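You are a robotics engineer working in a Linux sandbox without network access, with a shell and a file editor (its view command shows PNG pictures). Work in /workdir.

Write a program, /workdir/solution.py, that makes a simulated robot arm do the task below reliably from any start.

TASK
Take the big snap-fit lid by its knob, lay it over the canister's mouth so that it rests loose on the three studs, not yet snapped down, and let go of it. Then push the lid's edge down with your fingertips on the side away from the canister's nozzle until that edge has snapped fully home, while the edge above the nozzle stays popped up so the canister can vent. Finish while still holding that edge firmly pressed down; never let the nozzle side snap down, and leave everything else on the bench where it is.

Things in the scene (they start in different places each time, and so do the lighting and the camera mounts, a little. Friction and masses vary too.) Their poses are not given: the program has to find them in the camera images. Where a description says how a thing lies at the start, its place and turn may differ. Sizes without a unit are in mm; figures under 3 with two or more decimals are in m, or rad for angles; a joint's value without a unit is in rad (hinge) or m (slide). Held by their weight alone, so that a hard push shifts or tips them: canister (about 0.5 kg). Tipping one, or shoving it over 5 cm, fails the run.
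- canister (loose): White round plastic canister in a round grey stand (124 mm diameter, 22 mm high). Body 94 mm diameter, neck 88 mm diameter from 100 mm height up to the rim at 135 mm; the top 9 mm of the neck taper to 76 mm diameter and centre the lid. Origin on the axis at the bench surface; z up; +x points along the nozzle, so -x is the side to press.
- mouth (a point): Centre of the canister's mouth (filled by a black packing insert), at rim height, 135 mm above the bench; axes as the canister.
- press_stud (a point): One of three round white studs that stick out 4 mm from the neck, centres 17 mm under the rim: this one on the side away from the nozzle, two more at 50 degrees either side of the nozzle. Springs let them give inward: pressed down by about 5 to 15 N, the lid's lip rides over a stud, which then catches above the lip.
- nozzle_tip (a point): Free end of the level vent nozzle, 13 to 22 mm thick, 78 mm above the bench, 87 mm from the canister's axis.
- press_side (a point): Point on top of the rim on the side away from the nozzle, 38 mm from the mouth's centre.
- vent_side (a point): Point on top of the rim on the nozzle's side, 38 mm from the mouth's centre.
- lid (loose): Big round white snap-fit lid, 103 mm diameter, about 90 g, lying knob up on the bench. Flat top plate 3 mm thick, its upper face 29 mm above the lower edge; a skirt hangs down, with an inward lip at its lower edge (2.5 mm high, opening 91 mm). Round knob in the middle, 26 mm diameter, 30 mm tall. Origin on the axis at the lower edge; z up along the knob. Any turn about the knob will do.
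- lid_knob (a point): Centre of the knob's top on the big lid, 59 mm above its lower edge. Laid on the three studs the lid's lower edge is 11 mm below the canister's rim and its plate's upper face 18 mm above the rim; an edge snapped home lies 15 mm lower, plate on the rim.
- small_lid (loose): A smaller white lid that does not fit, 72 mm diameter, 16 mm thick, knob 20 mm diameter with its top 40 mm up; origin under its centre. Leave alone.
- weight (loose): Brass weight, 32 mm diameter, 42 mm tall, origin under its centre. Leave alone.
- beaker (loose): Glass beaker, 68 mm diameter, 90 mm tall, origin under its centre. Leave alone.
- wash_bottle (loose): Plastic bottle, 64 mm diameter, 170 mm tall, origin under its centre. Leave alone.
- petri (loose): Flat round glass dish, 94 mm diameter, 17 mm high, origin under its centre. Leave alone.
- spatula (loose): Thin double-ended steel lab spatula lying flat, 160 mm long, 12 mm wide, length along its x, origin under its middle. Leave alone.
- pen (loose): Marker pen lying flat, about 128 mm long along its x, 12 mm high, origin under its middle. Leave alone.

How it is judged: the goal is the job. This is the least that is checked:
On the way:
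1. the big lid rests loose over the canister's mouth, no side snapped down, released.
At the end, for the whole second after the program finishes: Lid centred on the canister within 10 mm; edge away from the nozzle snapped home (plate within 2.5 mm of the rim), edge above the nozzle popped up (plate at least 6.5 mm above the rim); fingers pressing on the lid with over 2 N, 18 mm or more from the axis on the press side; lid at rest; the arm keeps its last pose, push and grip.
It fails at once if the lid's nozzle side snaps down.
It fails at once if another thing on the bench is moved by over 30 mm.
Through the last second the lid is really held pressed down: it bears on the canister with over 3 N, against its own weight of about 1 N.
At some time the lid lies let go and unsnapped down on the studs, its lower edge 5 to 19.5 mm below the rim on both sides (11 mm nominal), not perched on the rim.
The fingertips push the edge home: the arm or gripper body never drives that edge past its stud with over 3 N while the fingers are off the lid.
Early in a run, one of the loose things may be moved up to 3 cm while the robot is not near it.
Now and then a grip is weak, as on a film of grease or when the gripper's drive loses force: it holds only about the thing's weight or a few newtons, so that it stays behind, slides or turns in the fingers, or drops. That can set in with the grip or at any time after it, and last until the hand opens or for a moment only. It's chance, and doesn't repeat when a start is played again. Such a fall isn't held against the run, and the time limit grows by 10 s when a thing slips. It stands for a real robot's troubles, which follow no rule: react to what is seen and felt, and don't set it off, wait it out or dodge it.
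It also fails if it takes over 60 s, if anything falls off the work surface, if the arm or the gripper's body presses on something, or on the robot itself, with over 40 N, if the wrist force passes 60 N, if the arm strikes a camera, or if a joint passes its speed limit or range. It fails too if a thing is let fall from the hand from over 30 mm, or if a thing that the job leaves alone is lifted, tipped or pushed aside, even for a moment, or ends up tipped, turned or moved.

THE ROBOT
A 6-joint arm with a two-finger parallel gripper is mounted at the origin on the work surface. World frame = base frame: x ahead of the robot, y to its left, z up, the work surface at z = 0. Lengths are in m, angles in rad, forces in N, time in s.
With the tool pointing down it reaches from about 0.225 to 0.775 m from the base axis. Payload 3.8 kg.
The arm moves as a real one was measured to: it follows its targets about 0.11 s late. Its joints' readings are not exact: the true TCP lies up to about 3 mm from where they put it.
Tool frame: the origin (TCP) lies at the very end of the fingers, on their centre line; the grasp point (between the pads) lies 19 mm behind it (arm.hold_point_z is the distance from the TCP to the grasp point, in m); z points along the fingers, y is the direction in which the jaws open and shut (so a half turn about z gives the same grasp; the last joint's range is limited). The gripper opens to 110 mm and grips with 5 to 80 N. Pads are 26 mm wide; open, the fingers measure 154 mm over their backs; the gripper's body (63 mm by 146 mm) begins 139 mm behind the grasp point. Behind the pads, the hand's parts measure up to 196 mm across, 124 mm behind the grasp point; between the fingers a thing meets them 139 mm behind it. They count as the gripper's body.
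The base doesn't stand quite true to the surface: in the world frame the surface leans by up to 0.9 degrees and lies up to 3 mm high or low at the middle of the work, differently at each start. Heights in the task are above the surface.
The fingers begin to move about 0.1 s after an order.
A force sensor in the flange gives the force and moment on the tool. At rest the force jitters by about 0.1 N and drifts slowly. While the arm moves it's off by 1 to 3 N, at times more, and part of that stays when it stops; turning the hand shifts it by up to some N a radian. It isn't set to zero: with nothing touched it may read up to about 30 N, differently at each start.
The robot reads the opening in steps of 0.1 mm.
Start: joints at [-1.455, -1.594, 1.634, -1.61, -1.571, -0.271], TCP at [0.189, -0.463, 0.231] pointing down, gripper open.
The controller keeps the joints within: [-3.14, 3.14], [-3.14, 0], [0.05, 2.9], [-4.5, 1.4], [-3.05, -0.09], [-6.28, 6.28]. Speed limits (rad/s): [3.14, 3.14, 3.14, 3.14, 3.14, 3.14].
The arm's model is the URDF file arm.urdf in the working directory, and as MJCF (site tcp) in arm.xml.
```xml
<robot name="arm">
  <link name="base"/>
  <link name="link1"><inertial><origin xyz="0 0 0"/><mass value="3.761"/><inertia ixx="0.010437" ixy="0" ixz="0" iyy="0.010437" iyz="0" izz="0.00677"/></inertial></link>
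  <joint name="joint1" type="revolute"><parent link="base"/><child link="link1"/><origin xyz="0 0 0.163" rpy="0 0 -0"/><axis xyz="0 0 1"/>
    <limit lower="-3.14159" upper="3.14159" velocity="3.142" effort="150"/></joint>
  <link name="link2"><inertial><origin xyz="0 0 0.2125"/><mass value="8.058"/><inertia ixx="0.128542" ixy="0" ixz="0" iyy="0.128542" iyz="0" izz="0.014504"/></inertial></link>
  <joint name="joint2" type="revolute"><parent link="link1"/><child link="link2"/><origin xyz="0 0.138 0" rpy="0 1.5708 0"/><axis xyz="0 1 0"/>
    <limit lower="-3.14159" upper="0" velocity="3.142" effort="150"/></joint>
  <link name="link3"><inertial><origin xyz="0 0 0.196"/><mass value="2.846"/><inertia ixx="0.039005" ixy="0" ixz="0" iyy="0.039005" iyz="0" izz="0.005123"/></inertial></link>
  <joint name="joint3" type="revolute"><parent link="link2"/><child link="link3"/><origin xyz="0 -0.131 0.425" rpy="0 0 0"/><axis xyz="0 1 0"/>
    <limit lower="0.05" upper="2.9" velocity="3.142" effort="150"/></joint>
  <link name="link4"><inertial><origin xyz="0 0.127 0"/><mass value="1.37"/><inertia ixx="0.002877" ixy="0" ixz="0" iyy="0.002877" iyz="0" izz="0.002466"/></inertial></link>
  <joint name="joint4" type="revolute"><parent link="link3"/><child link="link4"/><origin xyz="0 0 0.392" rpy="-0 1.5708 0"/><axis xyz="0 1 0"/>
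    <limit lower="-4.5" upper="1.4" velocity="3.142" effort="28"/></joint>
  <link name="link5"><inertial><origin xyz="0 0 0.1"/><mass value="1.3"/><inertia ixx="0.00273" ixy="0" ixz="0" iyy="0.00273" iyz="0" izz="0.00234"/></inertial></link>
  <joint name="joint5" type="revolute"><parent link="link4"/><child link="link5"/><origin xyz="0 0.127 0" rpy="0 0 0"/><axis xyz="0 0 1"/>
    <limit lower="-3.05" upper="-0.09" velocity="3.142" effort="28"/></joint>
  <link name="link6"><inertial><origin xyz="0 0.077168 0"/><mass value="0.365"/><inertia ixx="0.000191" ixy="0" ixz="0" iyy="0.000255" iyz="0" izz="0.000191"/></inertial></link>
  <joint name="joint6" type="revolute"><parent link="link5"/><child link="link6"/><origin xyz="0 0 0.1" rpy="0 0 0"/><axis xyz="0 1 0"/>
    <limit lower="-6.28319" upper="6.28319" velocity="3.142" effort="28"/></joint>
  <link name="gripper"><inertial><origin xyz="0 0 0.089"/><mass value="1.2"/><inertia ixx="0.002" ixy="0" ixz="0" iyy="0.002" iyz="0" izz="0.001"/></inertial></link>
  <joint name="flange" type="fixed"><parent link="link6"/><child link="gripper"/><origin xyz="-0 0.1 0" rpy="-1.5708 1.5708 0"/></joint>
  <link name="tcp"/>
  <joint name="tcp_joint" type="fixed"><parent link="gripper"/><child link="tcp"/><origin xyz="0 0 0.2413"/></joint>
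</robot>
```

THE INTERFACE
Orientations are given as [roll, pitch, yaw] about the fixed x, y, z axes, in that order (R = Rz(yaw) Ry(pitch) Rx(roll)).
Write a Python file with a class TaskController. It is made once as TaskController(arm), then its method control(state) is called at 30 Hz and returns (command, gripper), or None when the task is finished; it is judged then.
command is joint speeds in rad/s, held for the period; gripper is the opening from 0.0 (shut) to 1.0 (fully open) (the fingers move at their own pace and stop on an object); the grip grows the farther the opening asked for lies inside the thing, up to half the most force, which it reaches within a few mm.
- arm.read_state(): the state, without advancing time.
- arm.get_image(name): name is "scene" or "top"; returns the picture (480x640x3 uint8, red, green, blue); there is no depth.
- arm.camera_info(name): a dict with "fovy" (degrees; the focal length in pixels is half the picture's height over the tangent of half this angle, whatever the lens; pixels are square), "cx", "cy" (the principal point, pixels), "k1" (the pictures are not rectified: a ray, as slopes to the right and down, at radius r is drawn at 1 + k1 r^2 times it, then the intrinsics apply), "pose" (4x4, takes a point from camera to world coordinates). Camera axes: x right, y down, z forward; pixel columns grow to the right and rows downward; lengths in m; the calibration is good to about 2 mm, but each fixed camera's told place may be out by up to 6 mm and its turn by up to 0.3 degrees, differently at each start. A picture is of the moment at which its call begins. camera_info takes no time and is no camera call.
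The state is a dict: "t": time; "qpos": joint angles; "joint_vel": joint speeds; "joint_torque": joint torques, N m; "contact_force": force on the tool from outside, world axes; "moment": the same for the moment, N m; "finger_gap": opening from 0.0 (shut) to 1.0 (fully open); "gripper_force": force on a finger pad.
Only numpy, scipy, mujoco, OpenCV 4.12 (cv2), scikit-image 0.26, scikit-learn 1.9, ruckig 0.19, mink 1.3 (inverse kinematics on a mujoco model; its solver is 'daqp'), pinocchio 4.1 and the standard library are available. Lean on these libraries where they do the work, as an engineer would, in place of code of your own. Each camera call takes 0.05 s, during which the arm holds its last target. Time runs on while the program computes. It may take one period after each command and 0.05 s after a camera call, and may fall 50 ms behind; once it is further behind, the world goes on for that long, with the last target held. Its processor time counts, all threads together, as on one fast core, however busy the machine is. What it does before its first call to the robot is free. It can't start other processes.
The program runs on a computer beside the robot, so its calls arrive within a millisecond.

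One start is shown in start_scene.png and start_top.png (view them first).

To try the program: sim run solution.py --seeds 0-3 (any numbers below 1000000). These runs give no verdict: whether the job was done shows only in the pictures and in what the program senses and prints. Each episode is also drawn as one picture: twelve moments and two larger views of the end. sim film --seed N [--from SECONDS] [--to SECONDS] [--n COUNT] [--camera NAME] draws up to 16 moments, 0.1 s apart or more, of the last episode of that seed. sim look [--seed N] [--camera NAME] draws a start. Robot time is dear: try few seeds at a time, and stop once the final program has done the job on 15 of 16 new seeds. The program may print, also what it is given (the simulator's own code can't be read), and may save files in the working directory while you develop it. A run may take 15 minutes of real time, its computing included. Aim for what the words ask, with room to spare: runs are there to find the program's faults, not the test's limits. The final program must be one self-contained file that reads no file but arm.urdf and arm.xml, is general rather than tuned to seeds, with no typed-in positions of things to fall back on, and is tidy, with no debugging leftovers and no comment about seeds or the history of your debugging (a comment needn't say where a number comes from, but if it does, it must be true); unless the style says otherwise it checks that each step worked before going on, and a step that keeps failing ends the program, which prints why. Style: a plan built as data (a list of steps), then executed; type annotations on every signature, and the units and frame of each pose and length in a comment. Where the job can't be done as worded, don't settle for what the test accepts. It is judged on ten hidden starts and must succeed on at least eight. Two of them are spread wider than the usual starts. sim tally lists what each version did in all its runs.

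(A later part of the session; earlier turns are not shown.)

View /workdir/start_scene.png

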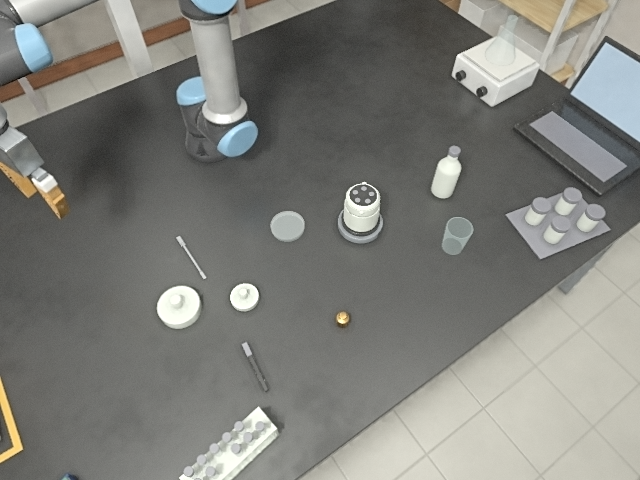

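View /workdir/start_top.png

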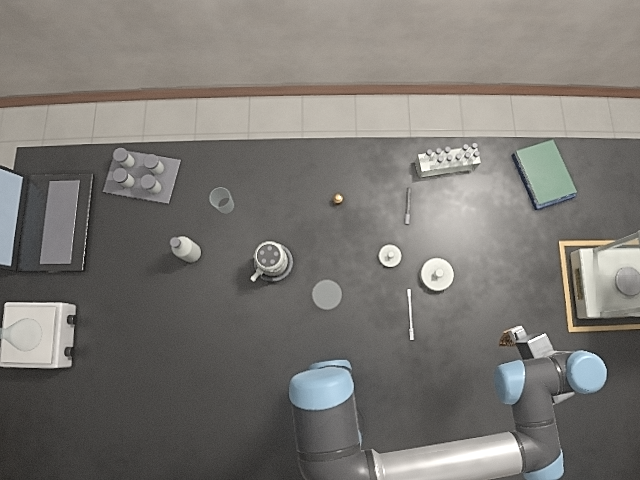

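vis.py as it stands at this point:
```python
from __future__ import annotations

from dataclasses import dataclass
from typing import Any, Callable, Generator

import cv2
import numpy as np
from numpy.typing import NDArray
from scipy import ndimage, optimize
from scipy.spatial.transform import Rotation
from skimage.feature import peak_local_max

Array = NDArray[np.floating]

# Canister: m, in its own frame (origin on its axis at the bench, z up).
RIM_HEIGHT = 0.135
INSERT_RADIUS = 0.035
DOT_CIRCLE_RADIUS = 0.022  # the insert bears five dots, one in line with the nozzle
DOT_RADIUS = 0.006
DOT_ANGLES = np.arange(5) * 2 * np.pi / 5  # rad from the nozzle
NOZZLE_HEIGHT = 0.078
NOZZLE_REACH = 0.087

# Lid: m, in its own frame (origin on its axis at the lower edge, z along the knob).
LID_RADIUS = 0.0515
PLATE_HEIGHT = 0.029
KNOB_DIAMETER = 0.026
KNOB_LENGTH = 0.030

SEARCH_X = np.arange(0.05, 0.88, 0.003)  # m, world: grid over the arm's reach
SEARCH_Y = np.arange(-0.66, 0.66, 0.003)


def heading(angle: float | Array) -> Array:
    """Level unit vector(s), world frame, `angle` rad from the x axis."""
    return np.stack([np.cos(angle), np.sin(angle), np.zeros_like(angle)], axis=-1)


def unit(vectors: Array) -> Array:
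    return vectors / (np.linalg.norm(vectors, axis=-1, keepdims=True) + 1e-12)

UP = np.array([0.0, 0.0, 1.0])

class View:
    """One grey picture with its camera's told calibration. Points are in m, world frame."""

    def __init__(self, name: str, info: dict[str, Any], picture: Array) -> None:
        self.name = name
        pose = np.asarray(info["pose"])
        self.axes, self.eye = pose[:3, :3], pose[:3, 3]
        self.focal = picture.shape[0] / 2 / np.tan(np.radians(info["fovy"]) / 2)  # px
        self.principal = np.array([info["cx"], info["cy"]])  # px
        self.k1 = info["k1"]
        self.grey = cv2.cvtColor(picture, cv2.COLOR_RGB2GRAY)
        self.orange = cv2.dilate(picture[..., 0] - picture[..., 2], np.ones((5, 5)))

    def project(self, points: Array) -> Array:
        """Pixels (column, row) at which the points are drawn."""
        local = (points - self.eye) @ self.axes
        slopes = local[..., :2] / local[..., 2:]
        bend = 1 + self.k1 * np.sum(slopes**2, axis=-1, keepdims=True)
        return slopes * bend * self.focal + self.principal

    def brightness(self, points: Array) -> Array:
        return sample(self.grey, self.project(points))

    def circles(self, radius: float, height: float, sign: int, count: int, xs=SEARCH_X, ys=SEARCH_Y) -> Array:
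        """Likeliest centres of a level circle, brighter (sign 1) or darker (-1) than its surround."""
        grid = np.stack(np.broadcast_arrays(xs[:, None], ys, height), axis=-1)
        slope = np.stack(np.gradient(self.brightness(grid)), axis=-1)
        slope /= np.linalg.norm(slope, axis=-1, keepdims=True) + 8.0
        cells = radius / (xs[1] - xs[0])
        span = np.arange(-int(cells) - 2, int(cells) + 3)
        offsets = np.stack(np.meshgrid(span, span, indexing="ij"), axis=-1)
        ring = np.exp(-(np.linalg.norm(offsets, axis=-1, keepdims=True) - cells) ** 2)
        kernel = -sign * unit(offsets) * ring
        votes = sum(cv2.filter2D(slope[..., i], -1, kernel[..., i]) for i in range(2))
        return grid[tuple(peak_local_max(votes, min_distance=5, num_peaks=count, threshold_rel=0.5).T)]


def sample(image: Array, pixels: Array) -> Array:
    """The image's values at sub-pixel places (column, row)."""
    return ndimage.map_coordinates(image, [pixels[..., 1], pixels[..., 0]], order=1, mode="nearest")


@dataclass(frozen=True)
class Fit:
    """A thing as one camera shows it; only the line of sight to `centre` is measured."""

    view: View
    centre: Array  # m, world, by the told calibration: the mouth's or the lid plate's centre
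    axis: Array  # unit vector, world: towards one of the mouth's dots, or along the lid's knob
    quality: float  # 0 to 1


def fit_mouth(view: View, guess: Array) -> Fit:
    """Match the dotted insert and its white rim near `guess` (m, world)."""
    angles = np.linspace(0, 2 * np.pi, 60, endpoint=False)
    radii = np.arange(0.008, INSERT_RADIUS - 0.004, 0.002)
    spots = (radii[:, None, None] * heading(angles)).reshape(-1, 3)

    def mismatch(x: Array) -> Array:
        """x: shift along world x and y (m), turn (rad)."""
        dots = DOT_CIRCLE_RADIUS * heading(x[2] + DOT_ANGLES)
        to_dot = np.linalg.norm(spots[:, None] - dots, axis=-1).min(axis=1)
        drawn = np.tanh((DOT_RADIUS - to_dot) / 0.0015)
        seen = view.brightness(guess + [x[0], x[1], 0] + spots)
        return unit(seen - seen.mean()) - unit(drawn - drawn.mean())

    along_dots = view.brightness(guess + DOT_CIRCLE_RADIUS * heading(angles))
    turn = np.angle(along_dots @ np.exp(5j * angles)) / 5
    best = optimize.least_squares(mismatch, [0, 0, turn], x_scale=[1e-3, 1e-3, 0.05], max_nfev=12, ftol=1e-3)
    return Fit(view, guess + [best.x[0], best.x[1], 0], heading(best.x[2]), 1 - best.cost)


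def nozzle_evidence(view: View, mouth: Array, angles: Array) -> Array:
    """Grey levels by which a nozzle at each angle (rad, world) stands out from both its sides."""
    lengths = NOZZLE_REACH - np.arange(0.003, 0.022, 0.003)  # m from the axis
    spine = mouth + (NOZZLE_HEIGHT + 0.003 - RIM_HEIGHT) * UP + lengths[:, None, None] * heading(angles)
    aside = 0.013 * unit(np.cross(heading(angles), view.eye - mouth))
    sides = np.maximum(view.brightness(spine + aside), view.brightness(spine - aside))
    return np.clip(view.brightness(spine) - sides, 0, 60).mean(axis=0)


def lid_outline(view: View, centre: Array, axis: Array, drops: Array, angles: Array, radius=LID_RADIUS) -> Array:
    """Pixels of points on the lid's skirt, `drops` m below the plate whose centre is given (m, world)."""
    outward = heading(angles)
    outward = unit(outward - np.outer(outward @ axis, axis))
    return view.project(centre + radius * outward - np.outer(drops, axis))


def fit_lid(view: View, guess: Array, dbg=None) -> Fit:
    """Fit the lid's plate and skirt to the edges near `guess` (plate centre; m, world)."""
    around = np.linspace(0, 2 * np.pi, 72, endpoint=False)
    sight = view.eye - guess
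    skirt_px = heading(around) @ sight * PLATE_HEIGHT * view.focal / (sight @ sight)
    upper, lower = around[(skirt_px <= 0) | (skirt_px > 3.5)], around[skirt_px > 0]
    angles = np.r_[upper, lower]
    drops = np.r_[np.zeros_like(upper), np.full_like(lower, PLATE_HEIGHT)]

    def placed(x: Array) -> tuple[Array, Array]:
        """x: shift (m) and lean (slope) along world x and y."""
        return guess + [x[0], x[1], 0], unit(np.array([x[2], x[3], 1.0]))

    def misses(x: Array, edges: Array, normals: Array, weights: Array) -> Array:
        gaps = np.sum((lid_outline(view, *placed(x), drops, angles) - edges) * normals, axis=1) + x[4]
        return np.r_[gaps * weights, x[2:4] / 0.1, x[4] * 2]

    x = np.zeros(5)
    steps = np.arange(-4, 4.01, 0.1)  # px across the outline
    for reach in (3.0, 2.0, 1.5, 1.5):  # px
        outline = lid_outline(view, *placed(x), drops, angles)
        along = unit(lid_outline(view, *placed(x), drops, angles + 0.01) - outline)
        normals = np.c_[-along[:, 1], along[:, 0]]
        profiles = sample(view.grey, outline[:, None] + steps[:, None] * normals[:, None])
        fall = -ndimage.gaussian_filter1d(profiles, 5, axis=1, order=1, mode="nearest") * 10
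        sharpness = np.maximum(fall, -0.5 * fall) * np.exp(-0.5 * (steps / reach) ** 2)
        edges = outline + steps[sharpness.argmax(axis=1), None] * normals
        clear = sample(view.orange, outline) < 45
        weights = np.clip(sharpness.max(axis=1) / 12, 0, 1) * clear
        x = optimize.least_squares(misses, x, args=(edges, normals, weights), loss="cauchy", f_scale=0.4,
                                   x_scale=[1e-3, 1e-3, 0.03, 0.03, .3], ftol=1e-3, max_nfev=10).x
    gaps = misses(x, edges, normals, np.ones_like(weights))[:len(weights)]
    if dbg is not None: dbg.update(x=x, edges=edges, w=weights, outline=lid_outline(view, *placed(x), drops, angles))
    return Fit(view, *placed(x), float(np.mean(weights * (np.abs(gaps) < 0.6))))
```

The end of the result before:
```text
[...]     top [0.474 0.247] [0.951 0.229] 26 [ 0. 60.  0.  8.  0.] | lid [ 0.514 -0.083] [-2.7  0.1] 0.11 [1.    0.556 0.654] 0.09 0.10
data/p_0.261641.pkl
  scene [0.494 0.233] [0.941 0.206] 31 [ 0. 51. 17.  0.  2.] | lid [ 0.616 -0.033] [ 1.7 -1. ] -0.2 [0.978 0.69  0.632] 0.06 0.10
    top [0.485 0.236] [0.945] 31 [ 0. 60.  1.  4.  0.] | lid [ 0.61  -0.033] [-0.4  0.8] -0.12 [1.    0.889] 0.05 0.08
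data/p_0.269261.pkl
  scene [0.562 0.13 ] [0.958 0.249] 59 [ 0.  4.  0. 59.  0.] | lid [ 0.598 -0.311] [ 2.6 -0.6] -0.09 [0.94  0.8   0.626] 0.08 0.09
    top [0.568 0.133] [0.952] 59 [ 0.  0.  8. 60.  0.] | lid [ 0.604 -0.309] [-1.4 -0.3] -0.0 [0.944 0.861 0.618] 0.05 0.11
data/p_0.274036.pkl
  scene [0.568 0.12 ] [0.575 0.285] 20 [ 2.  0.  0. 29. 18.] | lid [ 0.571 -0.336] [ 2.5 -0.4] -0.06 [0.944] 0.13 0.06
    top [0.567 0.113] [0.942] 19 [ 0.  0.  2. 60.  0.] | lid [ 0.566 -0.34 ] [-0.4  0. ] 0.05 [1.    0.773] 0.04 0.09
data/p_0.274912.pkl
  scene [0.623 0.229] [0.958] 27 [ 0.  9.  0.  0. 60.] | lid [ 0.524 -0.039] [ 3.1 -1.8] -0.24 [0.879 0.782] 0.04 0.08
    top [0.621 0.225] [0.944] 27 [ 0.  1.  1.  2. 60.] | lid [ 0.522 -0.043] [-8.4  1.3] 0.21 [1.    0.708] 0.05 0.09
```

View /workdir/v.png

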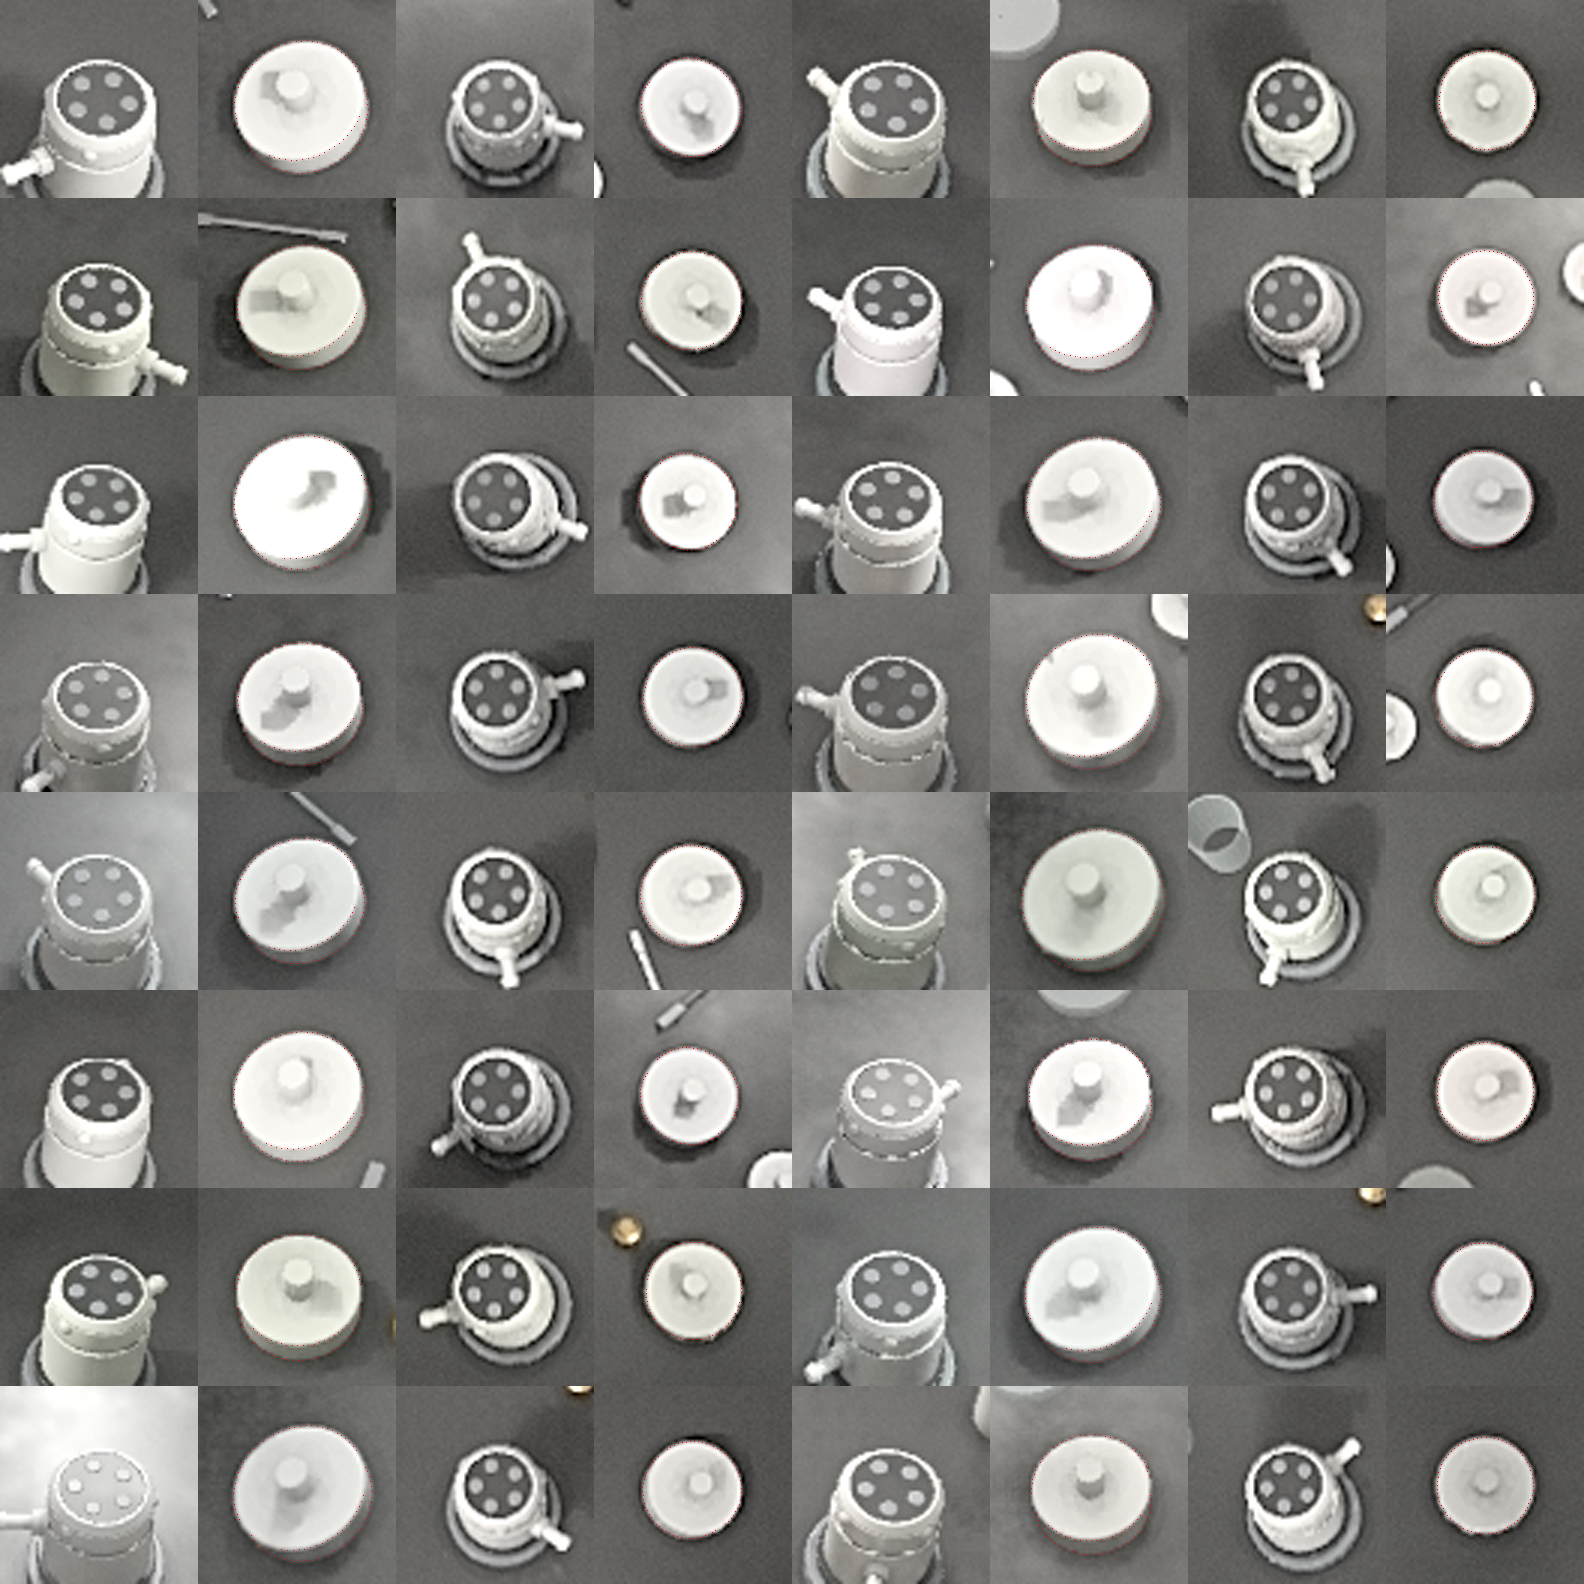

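```bash
cd /workdir; cat > solution.py <<'E'
"""Lay the snap-fit lid on the canister, then press home only the edge away from the nozzle.

Units are m, rad, N and s. "World" is the robot's base frame. A tool pose is
[x, y, z, yaw]: the TCP in m, world, and the heading of the tool's x axis in rad
about world z, with the fingers pointing straight down.
"""
from __future__ import annotations

from dataclasses import dataclass
from typing import Any, Callable, Iterator

import cv2
import mink
import mujoco
import numpy as np
import ruckig
from numpy.typing import ArrayLike, NDArray
from scipy import ndimage, optimize
from scipy.spatial.transform import Rotation
from skimage.feature import peak_local_max

Array = NDArray[np.floating]
Command = tuple[Array, float]  # joint speeds (rad/s), gripper opening (0 to 1)
Motion = Iterator[Command]  # one command for each control period

PERIOD = 1 / 30  # s
UP = np.array([0.0, 0.0, 1.0])  # world

# Canister: m, in its own frame (origin on its axis at the bench, z up, x along the nozzle).
RIM_HEIGHT = 0.135
INSERT_RADIUS = 0.035
DOT_CIRCLE_RADIUS = 0.022  # the insert bears five dots, one in line with the nozzle
DOT_RADIUS = 0.006
DOT_ANGLES = np.arange(5) * 2 * np.pi / 5  # rad from the nozzle
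NOZZLE_HEIGHT = 0.078
NOZZLE_REACH = 0.087
LOOSE_PLATE_RISE = 0.018  # the plate's upper face above the rim, with the lid on the studs

# Lid: m, in its own frame (origin on its axis at the lower edge, z along the knob).
LID_RADIUS = 0.0515
PLATE_HEIGHT = 0.029
KNOB_DIAMETER = 0.026
KNOB_LENGTH = 0.030

# Hand: m, tool frame.
FULL_GAP = 0.110
OPEN_GAP = 0.064
PRESS_GAP = 0.0
TIP_CLEARANCE = 0.003  # fingertips above the plate while they hold the knob

TRAVEL_HEIGHT = 0.225  # m, world z of the TCP: a held lid clears the 170 mm bottle
PRESS_RADIUS = 0.042  # m, TCP from the canister's axis as the push begins
TOUCH_FORCE = 3.0  # N
HOLD_FORCE = 12.0  # N
PUSH_LIMIT = 28.0  # N

SEARCH_X = np.arange(0.05, 0.88, 0.003)  # m, world: a grid over the arm's reach
SEARCH_Y = np.arange(-0.66, 0.66, 0.003)


class StepFailed(Exception):
    """A step's check did not pass; the message says why."""


def require(condition: bool, complaint: str) -> None:
    if not condition:
        raise StepFailed(complaint)


def heading(angle: float | Array) -> Array:
    """Level unit vector(s), world, `angle` rad from the x axis."""
    return np.stack([np.cos(angle), np.sin(angle), np.zeros_like(angle)], axis=-1)


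def bearing(vector: Array) -> float:
    """Angle (rad) of a world vector about z."""
    return float(np.arctan2(vector[1], vector[0]))


def unit(vectors: Array) -> Array:
    return vectors / (np.linalg.norm(vectors, axis=-1, keepdims=True) + 1e-12)


def nearest_turn(angle: float, reference: float, period: float) -> float:
    """`angle` plus the whole number of periods that brings it nearest to `reference` (all rad)."""
    return angle + period * round((reference - angle) / period)


# ---------------------------------------------------------------- Seeing


def sample(image: Array, pixels: Array) -> Array:
    """The image's values at sub-pixel places (column, row)."""
    return ndimage.map_coordinates(image, [pixels[..., 1], pixels[..., 0]], order=1, mode="nearest")


class View:
    """One picture with its camera's told calibration. Points are in m, world."""

    def __init__(self, name: str, info: dict[str, Any], picture: Array) -> None:
        self.name = name
        pose = np.asarray(info["pose"])
        self.axes, self.eye = pose[:3, :3], pose[:3, 3]
        self.focal = picture.shape[0] / 2 / np.tan(np.radians(info["fovy"]) / 2)  # px
        self.principal = np.array([info["cx"], info["cy"]])  # px
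        self.k1 = info["k1"]
        self.grey = cv2.cvtColor(picture, cv2.COLOR_RGB2GRAY)
        self.orange = cv2.dilate(picture[..., 0] - picture[..., 2], np.ones((5, 5)))

    def project(self, points: Array) -> Array:
        """Pixels (column, row) at which the points are drawn."""
        local = (points - self.eye) @ self.axes
        slopes = local[..., :2] / local[..., 2:]
        bend = 1 + self.k1 * np.sum(slopes**2, axis=-1, keepdims=True)
        return slopes * bend * self.focal + self.principal

    def brightness(self, points: Array) -> Array:
        return sample(self.grey, self.project(points))

    def circles(self, radius: float, height: float, sign: int) -> Array:
        """Likeliest centres of a level disc brighter (sign 1) or darker (-1) than its surround."""
        grid = np.stack(np.broadcast_arrays(SEARCH_X[:, None], SEARCH_Y, height), axis=-1)
        slope = np.stack(np.gradient(self.brightness(grid)), axis=-1)
        slope /= np.linalg.norm(slope, axis=-1, keepdims=True) + 8.0
        cells = radius / (SEARCH_X[1] - SEARCH_X[0])
        span = np.arange(-int(cells) - 2, int(cells) + 3)
        offsets = np.stack(np.meshgrid(span, span, indexing="ij"), axis=-1)
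        ring = np.exp(-(np.linalg.norm(offsets, axis=-1, keepdims=True) - cells) ** 2)
        kernel = -sign * unit(offsets) * ring
        votes = sum(cv2.filter2D(slope[..., i], -1, kernel[..., i]) for i in range(2))
        return grid[tuple(peak_local_max(votes, min_distance=5, num_peaks=5, threshold_rel=0.4).T)]


@dataclass(frozen=True)
class Fit:
    """A thing as one camera shows it; of its centre only the line of sight is measured."""

    view: View
    centre: Array  # m, world, by the told calibration: centre of the mouth or of the lid's plate
    axis: Array  # unit vector, world: towards one of the mouth's dots, or along the lid's knob
    quality: float  # 0 to 1


def fit_mouth(view: View, guess: Array) -> Fit:
    """Match the insert's five dots near `guess` (m, world)."""
    angles = np.linspace(0, 2 * np.pi, 60, endpoint=False)
    radii = np.arange(0.008, INSERT_RADIUS - 0.004, 0.002)
    spots = (radii[:, None, None] * heading(angles)).reshape(-1, 3)
    starts = guess + np.mgrid[-6:7, -6:7, 0:1].reshape(3, -1).T * 0.0015
    fivefold = view.brightness(starts[:, None] + DOT_CIRCLE_RADIUS * heading(angles))
    fivefold = unit(fivefold - fivefold.mean(axis=1, keepdims=True)) @ np.exp(5j * angles)
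    start = np.abs(fivefold).argmax()

    def mismatch(x: Array) -> Array:
        """x: shift along world x and y (m), turn (rad)."""
        dots = DOT_CIRCLE_RADIUS * heading(x[2] + DOT_ANGLES)
        to_dot = np.linalg.norm(spots[:, None] - dots, axis=-1).min(axis=1)
        drawn = np.tanh((DOT_RADIUS - to_dot) / 0.0015)
        seen = view.brightness(starts[start] + [x[0], x[1], 0] + spots)
        return unit(seen - seen.mean()) - unit(drawn - drawn.mean())

    best = optimize.least_squares(mismatch, [0, 0, np.angle(fivefold[start]) / 5], method="lm",
                                  x_scale=[1e-3, 1e-3, 0.05], ftol=1e-3, max_nfev=40)
    return Fit(view, starts[start] + [*best.x[:2], 0], heading(best.x[2]), 1 - best.cost)


def nozzle_evidence(mouth: Fit, angles: Array) -> Array:
    """Grey levels by which a nozzle at each angle (rad, world) stands out from both its sides."""
    view = mouth.view
    lengths = NOZZLE_REACH - np.arange(0.003, 0.022, 0.003)  # m from the canister's axis
    spine = mouth.centre + (NOZZLE_HEIGHT + 0.003 - RIM_HEIGHT) * UP + lengths[:, None, None] * heading(angles)
    aside = 0.013 * unit(np.cross(heading(angles), view.eye - mouth.centre))
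    sides = np.maximum(view.brightness(spine + aside), view.brightness(spine - aside))
    return np.clip(view.brightness(spine) - sides, 0, 60).mean(axis=0)


def fit_lid(view: View, guess: Array) -> Fit:
    """Fit the lid's plate and skirt to the edges near `guess` (the plate's centre; m, world)."""
    around = np.linspace(0, 2 * np.pi, 72, endpoint=False)
    sight = view.eye - guess
    skirt_px = heading(around) @ sight * PLATE_HEIGHT * view.focal / (sight @ sight)
    upper, lower = around[(skirt_px <= 0) | (skirt_px > 3.5)], around[skirt_px > 0]
    angles = np.r_[upper, lower]
    drops = np.r_[np.zeros_like(upper), np.full_like(lower, PLATE_HEIGHT)]  # m below the plate
    lean_scale = 0.1 if skirt_px.max() > 5 else 0.01  # only a slanting view shows how the lid leans

    def placed(x: Array) -> tuple[Array, Array]:
        """Centre and axis for x: shift (m) and lean (slope) along world x and y."""
        return guess + [x[0], x[1], 0], unit(np.array([x[2], x[3], 1.0]))

    def outline(x: Array, turn: float = 0.0) -> Array:
        centre, axis = placed(x)
        outward = heading(angles + turn)
        outward = unit(outward - np.outer(outward @ axis, axis))
        return view.project(centre + LID_RADIUS * outward - np.outer(drops, axis))

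    def misses(x: Array, edges: Array, normals: Array) -> Array:
        return np.r_[np.sum((outline(x) - edges) * normals, axis=1), x[2:] / lean_scale]

    x = np.zeros(4)
    steps = np.arange(-4, 4.01, 0.1)  # px across the outline
    for reach in (3.0, 2.0, 1.5, 1.5):  # px
        drawn = outline(x)
        normals = unit(outline(x, 0.01) - drawn) @ [[0, 1], [-1, 0]]
        profiles = sample(view.grey, drawn[:, None] + steps[:, None] * normals[:, None])
        fall = -10 * ndimage.gaussian_filter1d(profiles, 5, axis=1, order=1, mode="nearest")
        sharpness = np.maximum(fall, -0.5 * fall) * np.exp(-0.5 * (steps / reach) ** 2)
        edges = drawn + steps[sharpness.argmax(axis=1), None] * normals
        clear_of_fingers = sample(view.orange, drawn) < 45
        weights = np.clip(sharpness.max(axis=1) / 12, 0, 1) * clear_of_fingers
        x = optimize.least_squares(misses, x, args=(edges, normals * weights[:, None]), loss="soft_l1",
                                   f_scale=0.3, x_scale=[1e-3, 1e-3, 0.03, 0.03], ftol=1e-3, max_nfev=10).x
    on_outline = np.abs(misses(x, edges, normals)[:-2]) < 0.6
    return Fit(view, *placed(x), float(np.mean(weights * on_outline)))


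def best_fit(fits: list[Fit], least: float) -> Fit | None:
    return max((fit for fit in fits if fit.quality > least), key=lambda fit: fit.quality, default=None)


def find_mouth(view: View) -> Fit | None:
    return best_fit([fit_mouth(view, c) for c in view.circles(INSERT_RADIUS, RIM_HEIGHT, -1)], 0.6)


def find_lid(view: View, height: float) -> Fit | None:
    """The big lid, with its plate at about `height` (m, world)."""
    return best_fit([fit_lid(view, c) for c in view.circles(LID_RADIUS, height, 1)], 0.5)


# ---------------------------------------------------------------- Estimating


class Scene:
    """Least-squares estimate of the cameras' errors, the bench's plane and the points seen or felt.

    Each unknown is a slice of `values`; points are in m, world.
    """

    def __init__(self) -> None:
        self.values, self.priors, self.spreads = np.zeros(0), np.zeros(0), np.zeros(0)
        self.clues: list[Callable[[Array], ArrayLike]] = []
        # Shift (m) and turn (rad) of each camera, world axes.
        self.cameras = {name: self.unknown(np.zeros(6), [0.003] * 3 + [0.0025] * 3) for name in ("scene", "top")}
        self.bench = self.unknown(np.zeros(3), [0.0025, 0.008, 0.008])  # height (m), slopes along x, y

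    def unknown(self, prior: ArrayLike, spread: ArrayLike = 1.0) -> slice:
        first = len(self.values)
        self.values, self.priors = np.r_[self.values, prior], np.r_[self.priors, prior]
        self.spreads = np.r_[self.spreads, np.broadcast_to(spread, np.shape(prior))]
        return slice(first, len(self.values))

    def apparent(self, view: View, point: Array, values: Array) -> Array:
        """Where the camera's told calibration puts a true point."""
        shift, turn = np.split(values[self.cameras[view.name]], 2)
        return point + shift + np.cross(turn, point - view.eye)

    def seen(self, fits: list[Fit]) -> slice:
        """A new point, on the line of sight of each fit."""
        point = self.unknown(fits[0].centre)
        self.clues.append(lambda v: np.concatenate([
            fit.view.project(self.apparent(fit.view, v[point], v)) - fit.view.project(fit.centre)
            for fit in fits]) / 0.25)
        return point

    def above_bench(self, point: slice, height: float) -> None:
        self.clues.append(lambda v: [
            (v[point][2] - height - v[self.bench] @ [1, v[point][0] - 0.5, v[point][1]]) / 0.0005])

    def solve(self) -> None:
        def residuals(v: Array) -> Array:
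            return np.concatenate([(v - self.priors) / self.spreads, *(clue(v) for clue in self.clues)])

        self.values = optimize.least_squares(residuals, self.values, method="lm", ftol=1e-2).x


# ---------------------------------------------------------------- Moving


class Hand:
    """Steers the tool and reads its senses."""

    def __init__(self, state: dict[str, Any]) -> None:
        self.state = state
        self.joints = mink.Configuration(mujoco.MjModel.from_xml_path("arm.xml"), np.array(state["qpos"]))
        self.task = mink.FrameTask("tcp", "site", position_cost=1.0, orientation_cost=0.3)
        start = self.joints.get_transform_frame_to_world("tcp", "site").as_matrix()
        self.pose = np.r_[start[:3, 3], bearing(start[:3, 0])]  # the tool pose last ordered
        self.gap_order = FULL_GAP  # m between the pads
        self.force_zero = np.array(state["contact_force"])
        self.holding = False

    @property
    def force(self) -> Array:
        """Force on the tool since it was last zeroed: N, world axes."""
        return self.state["contact_force"] - self.force_zero

    @property
    def gap(self) -> float:
        """m between the pads."""
        return self.state["finger_gap"] * FULL_GAP

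    def order(self, pose: Array) -> Command:
        """The command that takes the arm's target to a tool pose in one period."""
        require(not self.holding or self.gap > KNOB_DIAMETER / 2, "the lid slipped out of the fingers")
        turn = mink.SO3.from_rpy_radians(np.pi, 0.0, pose[3])
        self.task.set_target(mink.SE3.from_rotation_and_translation(turn, pose[:3]))
        before = self.joints.q
        for _ in range(2):
            self.joints.integrate_inplace(mink.solve_ik(self.joints, [self.task], 1.0, "daqp", damping=1e-6), 1.0)
        self.pose = pose
        return (self.joints.q - before) / PERIOD, self.gap_order / FULL_GAP

    def shift(self, velocity: Array) -> Command:
        """One period at `velocity` (m/s, world)."""
        return self.order(self.pose + np.r_[velocity * PERIOD, 0.0])

    def wait(self, seconds: float) -> Motion:
        for _ in range(round(seconds / PERIOD)):
            yield self.order(self.pose)

    def zero_force(self) -> Motion:
        yield from self.wait(0.25)
        readings = []
        for command in self.wait(0.15):
            yield command
            readings.append(self.state["contact_force"])
        self.force_zero = np.mean(readings, axis=0)

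    def move(self, point: Array, yaw: float | None = None) -> Motion:
        """Take the TCP to `point` (m, world) on an arc about the base, turning to `yaw` (rad, world)."""
        here, plan = self.pose, ruckig.InputParameter(4)
        yaw = here[3] if yaw is None else yaw
        # Distance from the base's axis (m), bearing (rad), height (m), wrist turn (rad).
        plan.current_position = [np.hypot(*here[:2]), bearing(here), here[2], here[3] - bearing(here)]
        plan.target_position = [np.hypot(*point[:2]), bearing(point), point[2], yaw - bearing(point)]
        plan.max_velocity = [0.35, 1.1, 0.35, 2.0]
        plan.max_acceleration = [1.0, 2.2, 1.0, 6.0]
        plan.max_jerk = [8.0, 15.0, 8.0, 40.0]
        path = ruckig.Trajectory(4)
        ruckig.Ruckig(4).calculate(plan, path)
        for t in np.arange(PERIOD, path.duration + PERIOD, PERIOD):
            reach, angle, height, wrist = path.at_time(min(t, path.duration))[0]
            yield self.order(np.r_[reach * heading(angle) + height * UP, wrist + angle])

    def move_to_height(self, height: float) -> Motion:
        """Move straight up or down to `height` (m, world)."""
        yield from self.move(np.r_[self.pose[:2], height])

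    def set_gap(self, gap: float) -> Motion:
        """Order a gap (m) and wait until the fingers stand still."""
        self.gap_order = gap
        yield from self.wait(0.25)
        for command in self.wait(2.0):
            before = self.gap
            yield command
            if abs(self.gap - before) < 0.00015:
                return

    def touch_down(self, lowest: float) -> Motion:
        """Sink until something is felt, no further than `lowest` (m, world), and ease off it."""
        yield from self.zero_force()
        while self.force[2] < TOUCH_FORCE:
            require(self.pose[2] > lowest, "nothing was felt at the expected height")
            yield self.shift(-0.012 * UP)
        yield from self.wait(0.4)
        while self.force[2] > 1:
            yield self.shift(0.003 * UP)


# ---------------------------------------------------------------- The job


class Job:
    """The steps of the task, and what they have learnt so far."""

    def __init__(self, arm: Any) -> None:
        self.arm = arm
        self.hand = Hand(arm.read_state())
        self.scene = Scene()
        self.clear_pose = self.hand.pose

    def look(self, name: str) -> View:
        return View(name, self.arm.camera_info(name), self.arm.get_image(name).astype(np.float32))

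    def at(self, point: slice) -> Array:
        return self.scene.values[point]

    def note_mouth(self, views):
        fits = [f for f in map(find_mouth, views) if f]
        require(bool(fits), "no canister")
        self.mouth = self.scene.seen(fits)
        self.scene.above_bench(self.mouth, RIM_HEIGHT)
        self.scene.solve()
        print('mouth', self.at(self.mouth), [(f.centre, f.quality) for f in fits])
        return fits

    def note_held(self, view, slip, spread):
        hand, scene = self.hand, self.scene
        pose = hand.pose
        fit = find_lid(view, pose[2] - TIP_CLEARANCE)
        p = scene.seen([fit])
        off = self.offset
        scene.clues.append(lambda v: (v[p] - (pose[:3] + v[off] * heading(pose[3]) - TIP_CLEARANCE * UP)) / [spread, spread, slip])
        scene.solve()
        print('held', fit.quality, fit.centre - pose[:3], np.degrees(fit.axis[:2]), self.at(p) - pose[:3], self.at(off))
        return p

    def run(self):
        hand, scene = self.hand, self.scene
        views = [self.look("scene"), self.look("top")]
        fits = self.note_mouth(views)
        angles = bearing(fits[0].axis) + DOT_ANGLES
        nozzle = angles[sum(nozzle_evidence(f, angles) for f in fits).argmax()]
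        lid = scene.seen([find_lid(v, PLATE_HEIGHT) for v in views])
        scene.above_bench(lid, PLATE_HEIGHT)
        scene.solve()
        eye = views[0].eye
        hand.gap_order = OPEN_GAP
        yaw = nearest_turn(bearing(eye - self.at(lid)) - 0.6, hand.pose[3] + 0.8, np.pi)
        yield from hand.move(np.r_[self.at(lid)[:2], TRAVEL_HEIGHT], yaw)
        yield from hand.move_to_height(self.at(lid)[2] + 0.06)
        yield from hand.wait(0.3)
        print('lid', self.at(lid))
        lid = scene.seen([find_lid(self.look("scene"), PLATE_HEIGHT)])
        scene.above_bench(lid, PLATE_HEIGHT)
        scene.solve()
        print('lid', self.at(lid))
        yield from hand.move(self.at(lid) + 0.045 * UP)
        yield from hand.move(self.at(lid) + 0.012 * UP)
        yield from hand.touch_down(self.at(lid)[2] - 0.012)
        z = hand.pose[2]
        print('touch', z)
        scene.clues.append(lambda v: [(v[lid][2] - z) / 0.001])
        yield from hand.move_to_height(z + TIP_CLEARANCE)
        yield from hand.set_gap(0.0)
        yield from hand.wait(0.2)
        print('gap', hand.gap, hand.state['gripper_force'])
        hand.holding = True
        self.offset = scene.unknown([0.0], 0.01)
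        self.note_held(self.look("scene"), 0.001, 0.0012)
        yield from hand.move_to_height(TRAVEL_HEIGHT)
        mouth = self.at(self.mouth)
        az = bearing(eye - mouth)
        spot = mouth + 0.115 * heading(az - np.pi / 2)
        yield from hand.move(np.r_[spot[:2], TRAVEL_HEIGHT], nearest_turn(bearing(eye - spot) + 0.6, yaw + 1.2, np.pi))
        yield from hand.wait(0.3)
        view = self.look("scene"); self.look("top")
        self.note_mouth([view])
        held = self.note_held(view, 0.003, 0.0005)
        mouth = self.at(self.mouth)
        seat = mouth + LOOSE_PLATE_RISE * UP + hand.pose[:3] - self.at(held)
        print('mouth', mouth, 'seat', seat)
        yield from hand.move(np.r_[seat[:2], TRAVEL_HEIGHT])
        yield from hand.move(seat + 0.018 * UP)
        yield from hand.touch_down(seat[2] - 0.007)
        print('seated', hand.pose[:3] - seat)
        self.look("scene")
        hand.holding = False
        yield from hand.set_gap(OPEN_GAP)
        yield from hand.move_to_height(TRAVEL_HEIGHT)
        yield from hand.move(self.clear_pose[:3], self.clear_pose[3])
        hand.gap_order = PRESS_GAP
        fits = [find_lid(self.look(n), mouth[2] + LOOSE_PLATE_RISE) for n in ("scene", "top")]
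        laid = scene.seen(fits)
        scene.solve()
        print('laid', self.at(laid) - self.at(self.mouth), [(f.quality, np.degrees(f.axis[:2])) for f in fits])
        out = -heading(nozzle)
        spot = self.at(laid) + PRESS_RADIUS * out
        yield from hand.move(np.r_[spot[:2], TRAVEL_HEIGHT], nearest_turn(nozzle, hand.pose[3] + 1.5, np.pi))
        yield from hand.move(spot + 0.008 * UP)
        yield from hand.touch_down(spot[2] - 0.008)
        self.look("scene")
        z = hand.pose[2]
        print('edge', z - spot[2])
        while hand.force[2] < 22 and z - hand.pose[2] < 0.022:
            yield hand.shift(0.006 * (-UP + 0.3 * out * (z - hand.pose[2] < 0.015)))
        yield from hand.wait(1.0)
        print('pressed', z - hand.pose[2], hand.force)
        self.look("scene")


class TaskController:
    def __init__(self, arm: Any) -> None:
        cv2.setNumThreads(1)
        self.job = Job(arm)
        self.commands = self.job.run()

    def control(self, state: dict[str, Any]) -> Command | None:
        self.job.hand.state = state
        return next(self.commands, None)
E
sed -i 's/order=1, mode="nearest")$/order=1, mode="nearest")/; s/ndimage.map_coordinates(image, \[pixels\[..., 1\], pixels\[..., 0\]\], order=1/ndimage.map_coordinates(image, [pixels[..., 1], pixels[..., 0]], float, order=1/' solution.py
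cat > devtail.py <<'E'


# ---- development logging (not part of the solution)
import pickle as _pickle, traceback as _tb
np.set_printoptions(precision=4, suppress=True, linewidth=200)
_Base = TaskController
class _Arm:
    def __init__(s, arm, o): s.a = arm; s.o = o
    def __getattr__(s, k): return getattr(s.a, k)
    def get_image(s, n):
        st = s.a.read_state(); im = s.a.get_image(n)
        s.o.shots.append(dict(name=n, info=s.a.camera_info(n), img=im, st=st, pose=s.o.job.hand.pose.copy()))
        return im
class TaskController(_Base):
    def __init__(s, arm):
        s.shots = []; s.log = []; s.raw = arm
        super().__init__(_Arm(arm, s))
    def control(s, st):
        h = s.job.hand
        s.log.append(dict(st, pose=h.pose.copy(), q=h.joints.q, zero=h.force_zero))
        try: c = super().control(st)
        except Exception: print(_tb.format_exc()); c = None
        if c is None or 59.9 < st['t'] < 59.94:
            name = 'data/r_%.6f.pkl' % s.raw.camera_info('top')['pose'][0][3]
            _pickle.dump(dict(log=s.log, shots=s.shots), open(name, 'wb')); print(name, 't=%.1f' % st['t'])
        return c
E
cat solution.py devtail.py > dev.py; time sim run dev.py --seeds 2
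```

```text
seed 2: ran (29.35 s, 0.93 s of it while the program computed)
  peaks (forces smoothed over 0.04 s; joint_speed as a share of its limit): {'wrist_N': 24.25, 'joint_speed': 0.36}
  printed:
    mouth [0.5096 0.1896 0.1364] [(array([0.5041, 0.1928, 0.135 ]), np.float64(0.9543375302756814)), (array([0.5135, 0.1885, 0.135 ]), np.float64(0.9527648914689915))]
    lid [ 0.5815 -0.2888  0.029 ]
    lid [ 0.5815 -0.2886  0.029 ]
    touch 0.025044697674394312
    gap 0.022828235294117646 39.98798964545131
    held 0.7666666666666667 [ 0.0005  0.0086 -0.003 ] [ 1.55   -0.5525] [-0.0003  0.0014 -0.0032] [0.001]
    mouth [0.5133 0.2131 0.1351] [(array([0.5132, 0.2202, 0.135 ]), np.float64(0.95330646346291))]
    held 0.7835051546391752 [-0.0018  0.007  -0.003 ] [ 1.8869 -0.8236] [-0.0011 -0.0001 -0.0023] [0.0011]
    mouth [0.5135 0.2131 0.135 ] seat [0.5146 0.2131 0.1553]
    seated [0.     0.     0.0013]
    laid [-0.0003  0.0009  0.0192] [(0.8195624260430368, array([-1.0716,  1.1207])), (0.8472222222222222, array([-0.0248, -0.0537]))]
    edge -0.0018000000000004401
    pressed 0.01960000000000056 [-0.6693  1.0199 23.7308]
    data/r_0.229444.pkl t=28.0
seed 2 drawn, picture: /workdir/pics/film_17_2.png
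1 run

real	0m58.158s
user	0m0.042s
sys	0m0.015s
```

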